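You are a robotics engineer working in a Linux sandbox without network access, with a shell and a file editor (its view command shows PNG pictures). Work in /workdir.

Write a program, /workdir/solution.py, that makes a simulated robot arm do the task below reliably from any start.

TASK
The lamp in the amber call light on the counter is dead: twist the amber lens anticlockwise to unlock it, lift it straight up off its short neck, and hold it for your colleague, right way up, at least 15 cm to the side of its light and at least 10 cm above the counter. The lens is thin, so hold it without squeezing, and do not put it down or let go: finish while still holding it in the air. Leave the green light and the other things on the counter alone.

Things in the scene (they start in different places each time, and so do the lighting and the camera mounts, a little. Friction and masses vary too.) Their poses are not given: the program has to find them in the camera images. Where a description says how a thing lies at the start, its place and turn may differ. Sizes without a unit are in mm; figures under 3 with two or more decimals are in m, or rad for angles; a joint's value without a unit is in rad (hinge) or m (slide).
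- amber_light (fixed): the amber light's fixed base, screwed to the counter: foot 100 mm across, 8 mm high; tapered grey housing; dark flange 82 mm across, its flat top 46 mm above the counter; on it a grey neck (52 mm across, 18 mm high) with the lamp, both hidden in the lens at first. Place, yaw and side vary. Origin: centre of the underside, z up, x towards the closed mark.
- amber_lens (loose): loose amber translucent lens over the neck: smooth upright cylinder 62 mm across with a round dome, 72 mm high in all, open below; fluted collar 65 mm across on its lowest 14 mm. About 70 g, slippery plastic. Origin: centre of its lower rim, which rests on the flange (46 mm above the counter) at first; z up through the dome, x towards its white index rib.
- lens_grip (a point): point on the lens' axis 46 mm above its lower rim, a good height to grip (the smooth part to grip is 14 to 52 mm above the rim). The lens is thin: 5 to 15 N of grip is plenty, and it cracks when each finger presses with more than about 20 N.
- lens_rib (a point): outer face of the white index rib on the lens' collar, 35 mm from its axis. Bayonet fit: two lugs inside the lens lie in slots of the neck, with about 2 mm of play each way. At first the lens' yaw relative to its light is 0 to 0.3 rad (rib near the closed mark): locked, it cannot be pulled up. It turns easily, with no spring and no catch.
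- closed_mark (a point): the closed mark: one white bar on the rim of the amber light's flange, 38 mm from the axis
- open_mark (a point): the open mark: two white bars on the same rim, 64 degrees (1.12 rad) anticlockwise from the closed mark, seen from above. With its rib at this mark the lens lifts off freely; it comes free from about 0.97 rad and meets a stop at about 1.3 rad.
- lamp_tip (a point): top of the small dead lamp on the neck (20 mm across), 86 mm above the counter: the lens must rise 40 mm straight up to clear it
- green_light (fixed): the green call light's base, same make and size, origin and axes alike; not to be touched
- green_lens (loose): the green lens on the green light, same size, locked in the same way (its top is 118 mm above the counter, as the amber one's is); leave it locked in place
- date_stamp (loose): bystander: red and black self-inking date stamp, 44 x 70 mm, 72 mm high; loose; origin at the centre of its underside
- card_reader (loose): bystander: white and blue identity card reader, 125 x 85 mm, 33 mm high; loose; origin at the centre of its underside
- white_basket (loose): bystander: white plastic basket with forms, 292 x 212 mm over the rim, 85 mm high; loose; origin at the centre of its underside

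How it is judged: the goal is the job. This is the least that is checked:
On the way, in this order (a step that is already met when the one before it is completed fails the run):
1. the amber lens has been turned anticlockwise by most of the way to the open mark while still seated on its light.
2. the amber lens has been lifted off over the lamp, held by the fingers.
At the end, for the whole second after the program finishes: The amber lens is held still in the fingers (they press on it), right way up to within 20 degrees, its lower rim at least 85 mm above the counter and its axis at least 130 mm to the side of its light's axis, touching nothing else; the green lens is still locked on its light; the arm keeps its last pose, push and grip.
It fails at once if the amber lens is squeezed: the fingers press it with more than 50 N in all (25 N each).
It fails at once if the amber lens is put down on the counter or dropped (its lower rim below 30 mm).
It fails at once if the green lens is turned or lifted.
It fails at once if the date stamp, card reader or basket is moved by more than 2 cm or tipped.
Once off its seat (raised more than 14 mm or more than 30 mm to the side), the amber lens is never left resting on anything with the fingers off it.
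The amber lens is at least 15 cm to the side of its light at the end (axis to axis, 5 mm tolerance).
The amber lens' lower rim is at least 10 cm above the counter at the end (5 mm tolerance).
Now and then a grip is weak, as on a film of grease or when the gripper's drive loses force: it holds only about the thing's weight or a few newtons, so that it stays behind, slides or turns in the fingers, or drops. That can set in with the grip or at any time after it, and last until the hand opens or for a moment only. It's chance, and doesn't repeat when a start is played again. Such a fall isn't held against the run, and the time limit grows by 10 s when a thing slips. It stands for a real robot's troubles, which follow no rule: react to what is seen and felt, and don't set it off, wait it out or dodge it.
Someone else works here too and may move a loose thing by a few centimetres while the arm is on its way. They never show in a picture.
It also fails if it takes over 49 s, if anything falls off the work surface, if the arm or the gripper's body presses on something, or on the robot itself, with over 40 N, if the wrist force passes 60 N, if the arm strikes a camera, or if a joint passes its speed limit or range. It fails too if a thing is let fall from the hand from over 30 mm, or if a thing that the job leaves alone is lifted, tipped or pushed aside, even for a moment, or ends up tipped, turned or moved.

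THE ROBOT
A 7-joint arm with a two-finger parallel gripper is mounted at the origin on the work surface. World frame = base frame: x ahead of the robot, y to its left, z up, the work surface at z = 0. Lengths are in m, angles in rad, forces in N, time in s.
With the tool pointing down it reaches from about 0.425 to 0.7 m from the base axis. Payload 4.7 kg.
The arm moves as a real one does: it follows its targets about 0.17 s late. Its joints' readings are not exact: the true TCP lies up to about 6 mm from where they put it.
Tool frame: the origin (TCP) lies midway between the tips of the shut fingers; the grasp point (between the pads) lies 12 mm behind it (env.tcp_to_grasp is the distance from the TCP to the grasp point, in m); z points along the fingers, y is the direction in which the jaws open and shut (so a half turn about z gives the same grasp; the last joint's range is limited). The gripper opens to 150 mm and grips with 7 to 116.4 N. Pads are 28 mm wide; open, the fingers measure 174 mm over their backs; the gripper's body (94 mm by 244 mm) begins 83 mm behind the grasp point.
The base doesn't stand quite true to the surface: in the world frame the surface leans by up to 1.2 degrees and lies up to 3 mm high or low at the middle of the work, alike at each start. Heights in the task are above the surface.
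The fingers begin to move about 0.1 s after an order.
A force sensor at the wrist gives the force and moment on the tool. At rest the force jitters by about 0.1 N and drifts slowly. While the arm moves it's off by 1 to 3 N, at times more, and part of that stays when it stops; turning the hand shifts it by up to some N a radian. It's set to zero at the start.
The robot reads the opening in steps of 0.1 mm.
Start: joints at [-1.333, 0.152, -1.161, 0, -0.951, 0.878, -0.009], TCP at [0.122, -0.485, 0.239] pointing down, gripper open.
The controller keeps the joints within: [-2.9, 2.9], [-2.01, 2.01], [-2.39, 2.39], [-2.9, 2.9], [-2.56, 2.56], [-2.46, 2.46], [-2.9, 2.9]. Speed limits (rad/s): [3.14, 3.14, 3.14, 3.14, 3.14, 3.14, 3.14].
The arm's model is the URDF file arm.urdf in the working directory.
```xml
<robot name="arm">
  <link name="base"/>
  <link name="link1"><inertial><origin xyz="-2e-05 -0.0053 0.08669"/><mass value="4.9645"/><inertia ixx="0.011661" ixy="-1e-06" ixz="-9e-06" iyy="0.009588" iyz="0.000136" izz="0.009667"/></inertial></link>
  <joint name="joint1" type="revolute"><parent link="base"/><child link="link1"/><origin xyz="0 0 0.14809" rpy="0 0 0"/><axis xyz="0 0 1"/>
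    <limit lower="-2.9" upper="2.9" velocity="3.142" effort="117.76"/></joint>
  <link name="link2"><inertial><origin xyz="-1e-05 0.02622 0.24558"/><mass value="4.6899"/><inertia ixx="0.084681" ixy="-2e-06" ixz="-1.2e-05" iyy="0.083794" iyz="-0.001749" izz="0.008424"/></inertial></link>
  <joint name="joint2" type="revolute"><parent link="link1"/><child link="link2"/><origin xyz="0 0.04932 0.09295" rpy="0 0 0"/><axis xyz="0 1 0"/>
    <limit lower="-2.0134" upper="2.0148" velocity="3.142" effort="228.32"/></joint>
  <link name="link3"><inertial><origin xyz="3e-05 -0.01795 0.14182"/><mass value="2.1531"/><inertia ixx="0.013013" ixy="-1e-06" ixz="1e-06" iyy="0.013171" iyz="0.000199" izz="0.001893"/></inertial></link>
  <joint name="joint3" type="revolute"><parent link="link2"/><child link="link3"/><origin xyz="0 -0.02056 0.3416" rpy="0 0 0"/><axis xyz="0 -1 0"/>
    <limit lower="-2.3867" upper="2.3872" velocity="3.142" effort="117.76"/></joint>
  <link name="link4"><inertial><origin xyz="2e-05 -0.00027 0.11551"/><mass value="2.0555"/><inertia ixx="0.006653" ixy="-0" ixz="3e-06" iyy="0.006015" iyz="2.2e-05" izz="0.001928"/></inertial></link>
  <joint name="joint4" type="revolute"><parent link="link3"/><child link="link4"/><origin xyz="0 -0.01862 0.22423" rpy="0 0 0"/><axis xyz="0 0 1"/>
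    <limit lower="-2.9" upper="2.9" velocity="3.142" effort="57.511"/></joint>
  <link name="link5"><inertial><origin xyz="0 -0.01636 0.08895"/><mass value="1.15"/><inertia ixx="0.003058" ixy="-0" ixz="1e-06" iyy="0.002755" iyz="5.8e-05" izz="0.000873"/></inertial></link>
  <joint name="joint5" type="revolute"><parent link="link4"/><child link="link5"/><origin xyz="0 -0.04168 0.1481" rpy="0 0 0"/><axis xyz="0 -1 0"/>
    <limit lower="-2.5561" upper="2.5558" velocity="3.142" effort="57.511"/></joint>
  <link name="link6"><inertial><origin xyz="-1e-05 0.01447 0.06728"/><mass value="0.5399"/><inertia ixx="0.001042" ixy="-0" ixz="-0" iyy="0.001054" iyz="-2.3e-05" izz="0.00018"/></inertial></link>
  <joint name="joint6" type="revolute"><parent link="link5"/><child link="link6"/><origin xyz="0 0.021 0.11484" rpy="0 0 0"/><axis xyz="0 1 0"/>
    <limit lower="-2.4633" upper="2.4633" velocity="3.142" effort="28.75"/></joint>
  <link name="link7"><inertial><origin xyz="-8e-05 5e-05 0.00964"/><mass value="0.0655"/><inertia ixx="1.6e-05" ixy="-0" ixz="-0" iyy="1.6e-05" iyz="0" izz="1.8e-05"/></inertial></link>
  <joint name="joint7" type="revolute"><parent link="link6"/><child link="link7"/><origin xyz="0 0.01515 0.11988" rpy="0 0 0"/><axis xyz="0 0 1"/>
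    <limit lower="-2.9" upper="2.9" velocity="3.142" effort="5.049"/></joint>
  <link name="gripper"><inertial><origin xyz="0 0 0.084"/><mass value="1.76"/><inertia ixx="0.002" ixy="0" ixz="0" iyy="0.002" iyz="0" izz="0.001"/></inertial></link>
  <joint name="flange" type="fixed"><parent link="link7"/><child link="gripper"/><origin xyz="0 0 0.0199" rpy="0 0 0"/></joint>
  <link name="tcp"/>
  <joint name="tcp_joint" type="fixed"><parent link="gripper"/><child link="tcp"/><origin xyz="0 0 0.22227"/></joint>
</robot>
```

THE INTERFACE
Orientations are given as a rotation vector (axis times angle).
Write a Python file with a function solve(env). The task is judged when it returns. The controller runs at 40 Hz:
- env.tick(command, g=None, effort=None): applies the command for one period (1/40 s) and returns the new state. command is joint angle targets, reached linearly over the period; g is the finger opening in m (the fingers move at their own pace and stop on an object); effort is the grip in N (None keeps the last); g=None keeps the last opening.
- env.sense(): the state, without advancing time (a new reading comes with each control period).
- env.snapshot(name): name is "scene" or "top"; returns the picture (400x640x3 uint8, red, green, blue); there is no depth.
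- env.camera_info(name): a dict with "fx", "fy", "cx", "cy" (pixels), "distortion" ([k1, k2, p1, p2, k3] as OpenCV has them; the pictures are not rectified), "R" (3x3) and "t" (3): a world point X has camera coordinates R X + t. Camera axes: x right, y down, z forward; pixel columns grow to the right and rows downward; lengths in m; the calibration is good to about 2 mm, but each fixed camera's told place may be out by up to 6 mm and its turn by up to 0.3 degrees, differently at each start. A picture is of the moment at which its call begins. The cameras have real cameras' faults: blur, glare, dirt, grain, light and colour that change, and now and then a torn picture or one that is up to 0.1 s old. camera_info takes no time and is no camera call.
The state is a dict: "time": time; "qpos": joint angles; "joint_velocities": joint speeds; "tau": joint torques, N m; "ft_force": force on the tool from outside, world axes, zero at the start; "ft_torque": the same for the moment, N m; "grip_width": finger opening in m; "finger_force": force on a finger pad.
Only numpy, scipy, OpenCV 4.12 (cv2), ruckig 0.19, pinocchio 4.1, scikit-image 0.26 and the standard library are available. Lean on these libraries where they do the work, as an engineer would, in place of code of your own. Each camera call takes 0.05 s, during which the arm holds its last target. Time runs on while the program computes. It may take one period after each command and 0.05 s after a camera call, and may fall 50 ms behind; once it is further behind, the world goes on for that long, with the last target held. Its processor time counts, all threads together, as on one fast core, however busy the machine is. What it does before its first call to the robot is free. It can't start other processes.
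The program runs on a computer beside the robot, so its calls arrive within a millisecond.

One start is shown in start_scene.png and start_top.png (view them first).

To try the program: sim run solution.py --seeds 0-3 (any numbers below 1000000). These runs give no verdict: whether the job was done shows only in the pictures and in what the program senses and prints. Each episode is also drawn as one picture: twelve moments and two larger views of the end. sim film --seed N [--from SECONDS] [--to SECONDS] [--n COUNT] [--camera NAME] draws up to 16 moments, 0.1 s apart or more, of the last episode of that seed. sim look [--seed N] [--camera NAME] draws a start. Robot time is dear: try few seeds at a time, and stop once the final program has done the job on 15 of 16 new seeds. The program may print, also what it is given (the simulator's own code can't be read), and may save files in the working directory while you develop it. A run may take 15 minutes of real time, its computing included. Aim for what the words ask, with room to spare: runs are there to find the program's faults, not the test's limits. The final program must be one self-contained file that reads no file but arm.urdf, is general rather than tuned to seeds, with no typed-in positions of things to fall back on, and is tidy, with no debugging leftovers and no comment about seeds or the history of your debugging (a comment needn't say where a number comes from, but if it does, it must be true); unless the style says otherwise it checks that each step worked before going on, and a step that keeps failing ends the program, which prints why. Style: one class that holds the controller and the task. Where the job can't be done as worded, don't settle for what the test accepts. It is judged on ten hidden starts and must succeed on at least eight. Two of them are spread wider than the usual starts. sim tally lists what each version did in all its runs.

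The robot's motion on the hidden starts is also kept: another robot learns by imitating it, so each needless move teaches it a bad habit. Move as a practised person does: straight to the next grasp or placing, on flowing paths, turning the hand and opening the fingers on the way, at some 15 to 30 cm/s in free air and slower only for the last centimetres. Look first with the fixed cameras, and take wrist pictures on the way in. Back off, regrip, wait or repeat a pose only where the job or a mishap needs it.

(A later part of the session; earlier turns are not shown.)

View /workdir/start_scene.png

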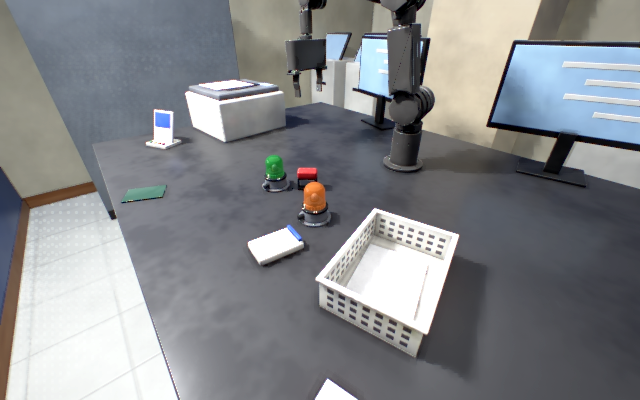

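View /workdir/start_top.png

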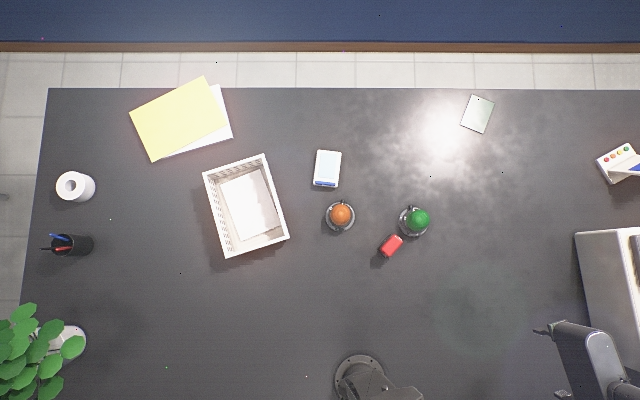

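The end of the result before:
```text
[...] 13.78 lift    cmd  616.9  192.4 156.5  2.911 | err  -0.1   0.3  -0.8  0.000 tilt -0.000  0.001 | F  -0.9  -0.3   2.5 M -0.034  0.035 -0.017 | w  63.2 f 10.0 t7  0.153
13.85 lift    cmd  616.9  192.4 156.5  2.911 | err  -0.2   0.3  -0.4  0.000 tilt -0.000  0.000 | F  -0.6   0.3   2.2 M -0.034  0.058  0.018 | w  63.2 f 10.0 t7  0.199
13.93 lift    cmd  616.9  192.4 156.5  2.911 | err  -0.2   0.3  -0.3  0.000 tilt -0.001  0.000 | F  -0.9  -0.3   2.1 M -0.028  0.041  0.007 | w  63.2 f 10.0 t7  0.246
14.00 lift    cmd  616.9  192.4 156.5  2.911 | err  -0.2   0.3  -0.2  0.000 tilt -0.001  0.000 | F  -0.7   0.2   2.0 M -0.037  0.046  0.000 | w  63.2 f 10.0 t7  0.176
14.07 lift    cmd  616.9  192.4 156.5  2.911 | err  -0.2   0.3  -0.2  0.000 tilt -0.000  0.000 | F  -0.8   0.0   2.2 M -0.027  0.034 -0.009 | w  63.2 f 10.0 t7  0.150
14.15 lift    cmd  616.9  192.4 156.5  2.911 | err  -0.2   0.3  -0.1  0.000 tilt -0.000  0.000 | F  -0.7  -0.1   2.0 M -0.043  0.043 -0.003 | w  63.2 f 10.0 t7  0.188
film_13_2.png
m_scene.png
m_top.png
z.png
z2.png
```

```bash
cd /workdir; cat > showq.py <<'E'
import pickle,numpy as np,sys
np.set_printoptions(precision=1,suppress=True,linewidth=220,floatmode='fixed')
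L=pickle.load(open(sys.argv[1],'rb')); t0,t1,st=float(sys.argv[2]),float(sys.argv[3]),int(sys.argv[4])
f=lambda v,k:' '.join(k%x for x in v)
for l in [l for l in L if t0<=l['time']<=t1][::st]:
    print('%5.2f %-6s'%(l['time'],l['tag']),f(l['qc'],'%7.4f'),'|',f((l['qpos']-l['qc'])*1e3,'%6.1f'),'|',f(l['tau'],'%6.2f'),'|',f(l['ft_force'],'%5.1f'))
E
python3 showq.py data/log.pkl 0 8 12;python3 showq.py data/log.pkl 8 14.2 4
```

View /workdir/pics/film_13_2.png

```text
 0.12 app    -1.3239  0.1382 -1.1948  0.0000 -0.9556  0.8530 -0.0064 |   -3.9   20.7   23.4    4.4   -0.9   21.0   -2.8 |  -0.33 -28.74  22.76  -0.94   2.72   0.33   0.02 |  -0.2   0.8   0.4
 0.42 app    -1.3149  0.1405 -1.1932 -0.0000 -0.9546  0.8533  0.0039 |   -6.6    3.7   -0.6    3.1   -1.6    1.6   -8.7 |   4.05 -41.36  14.76  -3.22   1.77  -1.11   0.19 |  -0.1  -0.5   2.8
 0.72 app    -1.2616  0.1540 -1.1836 -0.0000 -0.9486  0.8553  0.0655 |  -35.3  -11.4  -10.4    0.6   -6.8   -1.6  -38.1 |   4.49 -17.09  28.19  -3.25   5.09  -0.78   0.17 |  -0.3  -0.4   3.0
 1.02 app    -1.1433  0.1844 -1.1616 -0.0000 -0.9355  0.8601  0.2023 |  -77.1  -21.3  -19.7   -0.3   -8.9   -6.5  -78.0 |   4.45 -18.39  34.73  -2.57   4.98   0.81   0.21 |   1.8  -0.0   4.0
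 1.32 app    -0.9598  0.2319 -1.1255  0.0000 -0.9151  0.8691  0.4144 | -110.8  -30.0  -27.2   -0.5  -12.5  -11.0 -115.8 |   5.18 -19.91  34.85  -2.55   4.88   1.24   0.13 |  -0.5  -2.2   1.8
 1.62 app    -0.7265  0.2934 -1.0760  0.0000 -0.8890  0.8832  0.6842 | -135.4  -36.7  -34.2   -0.5  -15.2  -14.0 -141.0 |   5.11 -21.99  34.94  -2.58   4.79   1.32   0.19 |   1.0  -1.7   1.5
 1.93 app    -0.4685  0.3629 -1.0162  0.0000 -0.8598  0.9027  0.9824 | -145.9  -40.0  -39.3   -0.5  -16.5  -17.0 -152.3 |   4.75 -24.42  34.98  -2.57   4.69   1.37   0.21 |  -1.8  -1.8   3.4
 2.23 app    -0.2156  0.4329 -0.9520  0.0000 -0.8304  0.9262  1.2748 | -140.3  -39.3  -41.1   -0.4  -16.3  -19.1 -146.5 |   4.09 -26.75  35.13  -2.53   4.76   1.41   0.19 |   1.1   1.1   1.7
 2.52 app     0.0034  0.4954 -0.8916  0.0000 -0.8040  0.9506  1.5280 | -118.7  -34.5  -38.5   -0.4  -14.6  -19.1 -123.4 |   3.72 -28.81  35.25  -2.51   4.83   1.39   0.17 |   0.8  -1.2   3.8
 2.83 app     0.1662  0.5431 -0.8433  0.0000 -0.7836  0.9715  1.7162 |  -76.5  -26.1  -31.4   -0.5  -11.4  -16.7  -88.5 |   3.10 -30.19  35.34  -2.55   5.02   1.36   0.19 |  -1.3  -0.5   1.1
 3.12 app     0.2619  0.5719 -0.8135  0.0000 -0.7711  0.9850  1.8268 |  -40.9  -15.8  -21.4   -0.3   -7.3  -12.4  -46.5 |   2.44 -31.29  35.40  -2.50   5.10   1.26   0.22 |   0.5   0.4   2.7
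 3.42 app     0.2969  0.5821 -0.8148  0.0000 -0.7654  0.9792  1.8672 |  -12.1   -5.5    1.8   -0.4   -3.3    3.8  -14.2 |   2.93 -31.13  34.64  -2.27   5.06   1.21   0.18 |   0.2   0.0   3.4
 3.73 app     0.2996  0.5837 -0.8667  0.0000 -0.7587  0.9325  1.8704 |   -1.1   -2.0   38.0   -0.4   -3.8   28.8   -0.2 |   3.86 -30.18  14.34  -1.90   5.10  -1.12   0.17 |  -0.3  -0.8   4.4
 4.03 app     0.2996  0.5909 -0.9330  0.0000 -0.7462  0.8715  1.8704 |   -0.5   -4.1   35.1   -0.4   -6.9   31.7    0.3 |   4.19 -31.78  15.40  -1.43   5.07  -1.09   0.13 |   1.1  -0.6   2.2
 4.33 app     0.2996  0.6002 -0.9749  0.0000 -0.7351  0.8314  1.8704 |   -0.1   -4.2   18.8   -0.4   -5.2   18.3    0.3 |   4.22 -32.60  15.71  -1.04   4.93  -1.06   0.08 |   1.2  -0.5   2.4
 4.62 app     0.2996  0.6027 -0.9836 -0.0000 -0.7324  0.8229  1.8704 |   -0.0   -0.7    2.6   -0.4   -0.8    2.6    0.3 |   4.19 -32.67  15.64  -0.55   4.86  -1.09  -0.01 |   0.5  -0.6   2.8
 4.92 app     0.2996  0.6027 -0.9836 -0.0000 -0.7324  0.8229  1.8704 |    0.0   -0.2    0.2   -0.4    0.0    0.0    0.3 |   4.20 -32.13  15.28  -0.10   4.81  -1.08  -0.06 |   0.5  -0.5   3.1
 5.22 app     0.2996  0.6027 -0.9836 -0.0000 -0.7324  0.8229  1.8704 |    0.0   -0.0    0.0   -0.5    0.1   -0.0    0.3 |   4.19 -32.13  15.33   0.31   4.75  -1.08  -0.16 |   0.4  -0.3   2.9
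 5.53 close   0.2996  0.6027 -0.9836 -0.0000 -0.7324  0.8229  1.8704 |    0.0   -0.0    0.0   -0.5    0.1   -0.0    0.3 |   4.15 -32.12  15.32   0.80   4.69  -1.01  -0.25 |   0.4  -0.4   3.0
 5.83 close   0.2996  0.6027 -0.9836 -0.0000 -0.7324  0.8229  1.8704 |    0.0    0.0   -0.0   -0.4    0.1   -0.0    0.0 |   4.11 -32.10  15.30   1.21   4.67  -1.01  -0.20 |   0.7  -0.4   3.2
 6.12 close   0.2996  0.6027 -0.9836 -0.0000 -0.7324  0.8229  1.8704 |    0.0   -0.0    0.0   -0.5    0.1   -0.0    0.0 |   4.13 -32.12  15.31   1.63   4.64  -1.03  -0.18 |   0.8  -0.4   3.1
 6.42 close   0.2996  0.6027 -0.9836 -0.0000 -0.7324  0.8229  1.8704 |   -0.0    0.0   -0.0   -0.4    0.1   -0.0    0.0 |   4.06 -32.11  15.28   2.10   4.58  -1.06  -0.17 |   0.7  -0.6   3.0
 6.72 close   0.2996  0.6027 -0.9836 -0.0000 -0.7324  0.8229  1.8704 |    0.0   -0.0   -0.0   -0.4    0.0   -0.0    0.0 |   4.12 -32.08  15.35   2.12   4.63  -1.02  -0.16 |   0.5  -0.3   3.0
 7.03 centre  0.2996  0.6027 -0.9836 -0.0000 -0.7324  0.8229  1.8704 |    0.0    0.0    0.0   -0.5    0.1   -0.0    0.0 |   4.06 -32.11  15.25   2.02   4.57  -1.05  -0.22 |   0.7  -0.1   2.9
 7.33 centre  0.2996  0.6027 -0.9836 -0.0000 -0.7324  0.8229  1.8704 |    0.0    0.0   -0.0   -0.5    0.1   -0.0    0.0 |   4.08 -32.11  15.28   2.06   4.55  -1.00  -0.22 |   0.7  -0.4   3.1
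 7.62 centre  0.2996  0.6027 -0.9836 -0.0000 -0.7324  0.8229  1.8704 |   -0.0    0.0   -0.0   -0.4    0.1   -0.0    0.0 |   4.08 -32.03  15.29   2.04   4.58  -1.06  -0.15 |   0.5  -0.2   2.8
 7.92 centre  0.2996  0.6027 -0.9836 -0.0000 -0.7324  0.8229  1.8704 |    0.0   -0.0   -0.0   -0.5    0.0   -0.0    0.0 |   4.10 -32.09  15.30   2.07   4.60  -1.03  -0.18 |   0.6  -0.3   2.9
 8.00 centre  0.2996  0.6027 -0.9836 -0.0000 -0.7324  0.8229  1.8704 |    0.0    0.0   -0.0   -0.5    0.1   -0.0    0.0 |   4.06 -32.13  15.32   2.04   4.58  -1.03  -0.16 |   0.8  -0.5   3.0
 8.10 centre  0.2996  0.6027 -0.9836 -0.0000 -0.7324  0.8229  1.8704 |    0.0    0.0   -0.0   -0.5    0.1   -0.0    0.0 |   4.08 -32.14  15.28   2.08   4.59  -1.06  -0.16 |   0.7  -0.6   3.3
 8.20 centre  0.2996  0.6027 -0.9836 -0.0000 -0.7324  0.8229  1.8704 |    0.0   -0.0   -0.0   -0.4    0.1   -0.0    0.0 |   4.13 -32.12  15.33   2.07   4.58  -1.02  -0.19 |   0.8  -0.3   3.2
 8.30 centre  0.2996  0.6027 -0.9836 -0.0000 -0.7324  0.8229  1.8704 |   -0.0    0.0   -0.0   -0.4    0.1   -0.0    0.0 |   4.07 -32.11  15.28   2.04   4.60  -1.00  -0.19 |   0.6  -0.3   3.2
 8.40 turn    0.2996  0.6027 -0.9836 -0.0000 -0.7324  0.8229  1.8204 |   -0.0    0.0   -0.0   -0.4    0.0   -0.0   46.6 |   4.07 -32.10  15.33   2.15   4.56  -1.03  -0.20 |   0.9  -0.3   3.0
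 8.50 turn    0.2996  0.6027 -0.9836 -0.0000 -0.7324  0.8229  1.7704 |   -0.0   -0.0    0.0   -0.5    0.0   -0.0   69.0 |   4.12 -32.09  15.32   2.24   4.61  -1.07  -0.19 |   0.8  -0.9   2.7
 8.60 turn    0.2996  0.6027 -0.9836 -0.0000 -0.7324  0.8229  1.7204 |   -0.0   -0.0   -0.0   -0.4    0.0    0.0   76.5 |   4.07 -32.13  15.29   2.26   4.59  -1.01  -0.19 |   0.8  -0.5   2.6
 8.70 turn    0.2996  0.6027 -0.9836 -0.0000 -0.7324  0.8229  1.6704 |    0.0   -0.0    0.0   -0.4   -0.0    0.7   78.9 |   4.09 -32.06  15.26   2.19   4.61  -1.06  -0.23 |   0.3  -0.3   3.3
 8.80 turn    0.2996  0.6027 -0.9836 -0.0000 -0.7324  0.8229  1.6204 |    0.0   -0.0    0.0   -0.4   -0.0    2.2   79.5 |   4.06 -32.09  15.27   2.25   4.58  -1.04  -0.24 |   0.2  -0.5   4.1
 8.90 turn    0.2996  0.6027 -0.9837 -0.0000 -0.7324  0.8228  1.5704 |    0.0   -0.1    0.1   -0.4    0.0    3.6   79.7 |   4.10 -32.10  15.25   2.24   4.55  -1.03  -0.25 |   0.2   0.0   3.9
 9.00 turn    0.2996  0.6027 -0.9837 -0.0000 -0.7324  0.8228  1.5204 |   -0.0   -0.0    0.2   -0.5    0.0    4.8   79.8 |   4.11 -32.17  15.25   2.18   4.61  -1.05  -0.21 |  -0.8  -0.4   4.2
 9.10 turn    0.2996  0.6025 -0.9839 -0.0000 -0.7324  0.8227  1.4704 |    0.0    0.1    0.4   -0.5    0.1    5.7   79.8 |   4.06 -32.35  15.06   2.27   4.50  -1.06  -0.19 |  -0.2  -0.6   4.3
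 9.20 turn    0.2996  0.6025 -0.9839 -0.0000 -0.7324  0.8227  1.4204 |   -0.0    0.1    0.4   -0.5    0.1    6.6   79.8 |   4.04 -32.69  14.88   2.25   4.48  -1.02  -0.23 |   0.4  -0.1   3.4
 9.30 turn    0.2996  0.6025 -0.9839 -0.0000 -0.7324  0.8227  1.3704 |   -0.0    0.1    0.4   -0.5    0.1    7.8   79.9 |   4.07 -32.69  14.85   2.22   4.53  -1.06  -0.21 |   0.3  -0.7   4.5
 9.40 turn    0.2996  0.6025 -0.9839 -0.0000 -0.7324  0.8227  1.3204 |   -0.1    0.0    0.4   -0.5    0.1    9.1   79.9 |   4.10 -32.68  14.81   2.20   4.49  -1.05  -0.20 |   0.0  -0.2   5.1
 9.50 turn    0.2996  0.6025 -0.9839 -0.0000 -0.7325  0.8227  1.2704 |   -0.3   -0.0    0.4   -0.4   -0.1    9.8   80.0 |   4.05 -32.70  14.80   2.25   4.48  -1.06  -0.24 |  -1.1  -1.1   5.1
 9.60 turn    0.2995  0.6021 -0.9845 -0.0000 -0.7326  0.8224  1.2203 |   -0.1    0.4    1.0   -0.4   -0.2   10.4   80.3 |   4.04 -33.08  14.59   2.21   4.45  -1.09  -0.24 |  -2.1  -1.4   6.1
 9.70 turn    0.2994  0.6014 -0.9854 -0.0000 -0.7328  0.8220  1.1702 |    0.0    0.9    1.8   -0.4   -0.2   11.2   80.5 |   3.90 -34.53  13.66   2.25   4.35  -1.17  -0.27 |  -3.1  -1.3   7.7
 9.80 turn    0.2992  0.6006 -0.9866 -0.0000 -0.7331  0.8214  1.1200 |    0.3    1.6    2.4   -0.4    0.0   12.1   80.8 |   3.58 -36.73  14.27   2.23   4.21  -1.29  -0.28 |  -4.6  -1.4  10.4
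 9.90 turn    0.2989  0.5995 -0.9880 -0.0000 -0.7334  0.8206  1.0697 |    0.9    2.4    3.4   -0.3    0.3   13.1   81.2 |   3.20 -39.70  13.61   2.25   4.00  -1.55  -0.33 |  -6.0  -1.3  13.6
10.00 turn    0.2985  0.5982 -0.9898 -0.0000 -0.7339  0.8197  1.0193 |    1.2    3.5    4.5   -0.4    0.5   14.4   81.5 |   2.62 -43.34  12.91   2.22   3.69  -1.88  -0.37 |  -7.6  -1.5  17.3
10.10 turn    0.2980  0.5968 -0.9917 -0.0000 -0.7343  0.8188  0.9688 |    1.6    4.6    5.4   -0.5    0.9   15.6   82.2 |   1.88 -47.54  12.18   2.22   3.40  -2.17  -0.40 |  -7.3  -2.8  19.0
10.20 turn    0.2975  0.5954 -0.9936 -0.0000 -0.7348  0.8178  0.9183 |    1.8    5.8    6.3   -0.5    1.5   16.5   82.4 |   1.04 -49.73  11.53   2.22   3.00  -2.58  -0.44 |  -7.3  -3.0  21.3
10.30 turn    0.2970  0.5942 -0.9953 -0.0000 -0.7352  0.8170  0.8678 |    1.8    6.0    6.3   -0.5    2.2   16.9   82.2 |   0.04 -49.75  11.41   2.22   2.63  -2.94  -0.43 |  -5.1  -2.2  19.4
10.40 turn    0.2966  0.5933 -0.9964 -0.0000 -0.7354  0.8164  0.8174 |    2.1    5.7    5.8   -0.5    2.6   17.2   81.9 |  -0.69 -49.97  11.40   2.24   2.37  -3.31  -0.35 |  -5.1  -1.6  18.8
10.50 turn    0.2962  0.5927 -0.9973 -0.0000 -0.7357  0.8160  0.7670 |    2.2    5.4    5.3   -0.5    2.8   17.3   81.8 |  -1.34 -50.01  11.35   2.20   2.07  -3.35  -0.35 |  -5.0  -1.5  19.2
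10.60 turn    0.2959  0.5922 -0.9980 -0.0000 -0.7358  0.8156  0.7167 |    2.2    5.2    4.9   -0.5    2.9   17.4   81.7 |  -1.83 -50.14  11.48   2.26   1.85  -3.43  -0.41 |  -4.9  -1.7  18.6
10.70 turn    0.2957  0.5917 -0.9986 -0.0000 -0.7360  0.8153  0.6665 |    1.9    5.1    4.6   -0.4    3.1   17.5   82.0 |  -2.34 -50.37  11.63   2.25   1.72  -3.51  -0.41 |  -4.8  -0.1  19.4
10.80 turn    0.2954  0.5914 -0.9990 -0.0000 -0.7361  0.8151  0.6162 |    2.7    4.8    4.0   -0.5    2.8   18.1   82.9 |  -2.68 -49.88  12.03   2.24   1.63  -3.65  -0.54 |  -7.5  -2.5  19.2
10.90 turn    0.2950  0.5909 -0.9998 -0.0000 -0.7362  0.8147  0.5658 |    2.4    5.6    3.5   -0.4    3.2   17.6   83.9 |  -3.26 -52.10  12.91   2.23   1.51  -3.35  -0.66 |  -5.6  -1.5  16.3
11.00 turn    0.2948  0.5906 -1.0001 -0.0000 -0.7363  0.8145  0.5156 |    1.6    6.0    3.0   -0.3    3.5   15.8   85.3 |  -3.90 -53.57  13.01   2.23   1.37  -2.89  -0.88 |  -4.5  -0.9  13.5
11.10 turn    0.2947  0.5905 -1.0003 -0.0000 -0.7364  0.8145  0.4655 |    0.1    6.2    2.5    0.4    3.8   13.8   85.7 |  -4.23 -54.37  13.01   1.52   1.30  -2.32  -0.94 |  -3.9   0.0  12.4
11.20 turn    0.2947  0.5905 -1.0003 -0.0000 -0.7364  0.8145  0.4155 |   -1.7    6.3    2.3    0.8    4.2   11.0   85.6 |  -4.26 -54.58  12.88   1.41   1.31  -1.37  -0.90 |  -0.7   1.0  11.1
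11.30 turn    0.2947  0.5905 -1.0002 -0.0000 -0.7363  0.8145  0.3655 |   -3.0    6.3    2.2    0.8    4.3    7.8   85.5 |  -4.24 -54.67  12.89   1.45   1.29  -1.11  -0.93 |  -0.4   0.9   9.8
11.40 wait    0.2948  0.5906 -1.0002  0.0000 -0.7363  0.8145  0.3656 |   -4.1    6.3    2.1    0.8    4.3    4.1   38.9 |  -4.10 -54.52  13.01   1.40   1.31  -1.06  -0.85 |   0.1   0.6   9.5
11.50 wait    0.2948  0.5906 -1.0001  0.0000 -0.7363  0.8145  0.3656 |   -4.6    6.3    2.0    0.8    4.2    2.3   16.3 |  -4.08 -54.48  13.08   1.40   1.31  -1.06  -0.87 |  -0.1   0.6   8.9
11.60 wait    0.2948  0.5906 -1.0001  0.0000 -0.7363  0.8145  0.3656 |   -4.6    6.3    1.9    0.8    4.2    2.2    8.7 |  -4.01 -54.37  13.17   1.38   1.33  -1.05  -0.86 |   0.1   0.8   8.4
11.70 wait    0.2949  0.5906 -1.0001  0.0000 -0.7363  0.8146  0.3657 |   -4.7    6.3    1.9    0.8    4.2    2.0    6.6 |  -3.96 -54.26  13.17   1.38   1.31  -1.01  -0.92 |   0.1   0.8   8.4
11.80 wait    0.2949  0.5907 -1.0000  0.0000 -0.7363  0.8146  0.3657 |   -4.8    6.3    1.9    0.8    4.2    1.9    5.8 |  -3.90 -54.24  13.30   1.40   1.33  -1.07  -0.88 |  -0.1   1.1   8.4
11.90 back    0.2950  0.5907 -1.0000  0.0000 -0.7363  0.8146  0.4058 |   -4.8    6.3    1.8    0.8    4.2    1.9  -34.0 |  -3.83 -54.10  13.38   1.38   1.34  -1.04  -0.32 |   0.1   0.7   8.7
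12.00 back    0.2950  0.5907 -1.0000  0.0000 -0.7363  0.8146  0.4458 |   -4.8    6.2    1.8    0.7    4.2    1.9  -55.8 |  -3.75 -54.00  13.38   1.41   1.34  -1.08   0.08 |   0.4   0.1   8.9
12.10 back    0.2950  0.5907 -1.0000  0.0000 -0.7363  0.8146  0.4858 |   -4.8    6.2    1.8    0.7    4.1    1.9  -68.6 |  -3.77 -53.99  13.42   1.43   1.38  -1.05   0.22 |   0.2   0.1   8.4
12.20 back    0.2950  0.5907 -1.0000  0.0000 -0.7363  0.8146  0.5258 |   -4.8    6.2    1.8    0.7    4.2    1.9  -77.2 |  -3.73 -53.94  13.45   1.39   1.36  -1.04   0.25 |   0.3  -0.4   9.0
12.30 lift    0.2950  0.5907 -0.9998  0.0000 -0.7363  0.8148  0.5258 |   -4.8    6.2    1.7    0.7    4.2    1.8  -40.7 |  -3.76 -54.02  13.47   1.42   1.34  -1.02   0.22 |   0.1  -0.0   9.2
12.40 lift    0.2950  0.5902 -0.9983  0.0000 -0.7368  0.8163  0.5258 |   -4.8    6.7    0.1    0.7    4.7    0.3  -22.8 |  -3.78 -54.35  14.01   1.39   1.32  -0.93   0.23 |   0.0   0.2   9.3
12.50 lift    0.2950  0.5890 -0.9941  0.0000 -0.7382  0.8204  0.5258 |   -4.8    8.0   -4.1    0.7    6.0   -3.9  -16.8 |  -3.75 -56.45  17.15   1.40   0.89  -0.38   0.25 |  -0.0  -0.4   8.8
12.60 lift    0.2950  0.5868 -0.9865  0.0000 -0.7405  0.8278  0.5258 |   -4.8    9.9  -11.8    0.7    8.3  -11.4  -14.9 |  -3.75 -57.68  24.72   1.39  -0.07   1.15   0.21 |  -0.0  -0.1   6.9
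12.70 lift    0.2950  0.5840 -0.9755  0.0000 -0.7436  0.8384  0.5258 |   -4.8   12.1  -23.1    0.6   10.2  -20.6  -14.0 |  -3.48 -61.26  35.54   1.36  -0.03   1.62   0.21 |   1.7  -0.4   3.4
12.80 lift    0.2950  0.5809 -0.9612  0.0000 -0.7475  0.8520  0.5258 |   -5.4   13.2  -30.6    0.6    9.6  -24.6   -9.4 |  -0.12 -66.27  37.82   1.21  -0.04   1.90   0.18 |   2.3   0.9   0.5
12.90 lift    0.2951  0.5779 -0.9441  0.0000 -0.7516  0.8680  0.5259 |   -6.6    9.5  -30.9    0.5    8.3  -25.0   -6.2 |   3.98 -60.44  35.48   0.97   0.44   1.22   0.13 |  -0.1   0.0   2.3
13.00 lift    0.2951  0.5751 -0.9256  0.0000 -0.7557  0.8852  0.5259 |   -5.7    6.9  -31.1    0.6    7.7  -26.9   -4.0 |   4.47 -60.83  35.68   0.81   0.39   1.34   0.16 |   0.5  -0.5   2.0
13.10 lift    0.2951  0.5730 -0.9067  0.0000 -0.7594  0.9025  0.5259 |   -3.9    4.8  -31.0    0.6    6.9  -27.5   -2.6 |   4.10 -60.62  35.63   0.64   0.49   1.23   0.18 |   1.1   0.5   2.4
13.20 lift    0.2951  0.5715 -0.8888  0.0000 -0.7625  0.9188  0.5259 |   -2.2    3.1  -29.5    0.6    5.8  -26.5   -1.7 |   4.01 -60.33  35.56   0.48   0.50   1.26   0.16 |   0.9  -0.4   2.0
13.30 lift    0.2952  0.5707 -0.8732  0.0000 -0.7649  0.9328  0.5260 |   -1.0    1.7  -26.3    0.6    4.6  -23.7   -1.2 |   3.99 -60.12  35.42   0.26   0.54   1.20   0.20 |  -0.0   0.9   2.8
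13.40 lift    0.2952  0.5704 -0.8612  0.0000 -0.7666  0.9435  0.5260 |   -0.4    0.8  -21.4    0.6    3.4  -19.3   -0.8 |   4.07 -59.95  35.27   0.08   0.56   1.22   0.19 |   0.7  -0.3   2.5
13.50 lift    0.2952  0.5702 -0.8534  0.0000 -0.7676  0.9504  0.5260 |   -0.0    0.3  -15.3    0.6    2.2  -13.9   -0.5 |   4.08 -59.85  35.18  -0.06   0.60   1.20   0.20 |   0.8  -0.1   2.6
13.60 lift    0.2952  0.5702 -0.8497  0.0000 -0.7680  0.9537  0.5260 |    0.1    0.0   -9.1    0.6    1.3   -8.3   -0.3 |   4.15 -59.85  35.15  -0.28   0.59   1.19   0.18 |   0.1  -0.7   2.5
13.70 lift    0.2952  0.5702 -0.8488  0.0000 -0.7681  0.9545  0.5260 |    0.1    0.0   -4.0    0.6    0.5   -3.6   -0.2 |   4.14 -59.98  35.22  -0.55   0.61   1.25   0.17 |   0.6  -0.5   2.3
13.80 lift    0.2952  0.5702 -0.8488  0.0000 -0.7681  0.9545  0.5260 |    0.1    0.0   -1.3    0.6    0.1   -1.1   -0.1 |   4.06 -59.94  35.46  -0.69   0.64   1.21   0.19 |   0.5  -0.3   2.2
13.90 lift    0.2952  0.5702 -0.8488  0.0000 -0.7681  0.9545  0.5260 |    0.1    0.1   -0.6    0.6   -0.0   -0.3   -0.1 |   4.00 -60.01  35.69  -0.89   0.67   1.25   0.17 |   0.9  -0.0   2.1
14.00 lift    0.2952  0.5702 -0.8488  0.0000 -0.7681  0.9545  0.5260 |    0.1    0.1   -0.3    0.6   -0.0   -0.0   -0.1 |   3.95 -60.18  35.67  -1.10   0.69   1.23   0.18 |   0.7  -0.4   2.0
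14.10 lift    0.2952  0.5702 -0.8488  0.0000 -0.7681  0.9545  0.5260 |    0.1    0.1   -0.2    0.6   -0.0   -0.0   -0.0 |   3.87 -60.21  35.74  -1.28   0.67   1.24   0.13 |   0.9  -0.2   2.2
14.20 lift    0.2952  0.5702 -0.8488  0.0000 -0.7681  0.9545  0.5260 |    0.1    0.1   -0.1    0.6   -0.0    0.0   -0.0 |   3.82 -60.32  35.71  -1.43   0.71   1.19   0.18 |   0.7  -0.2   2.0
```

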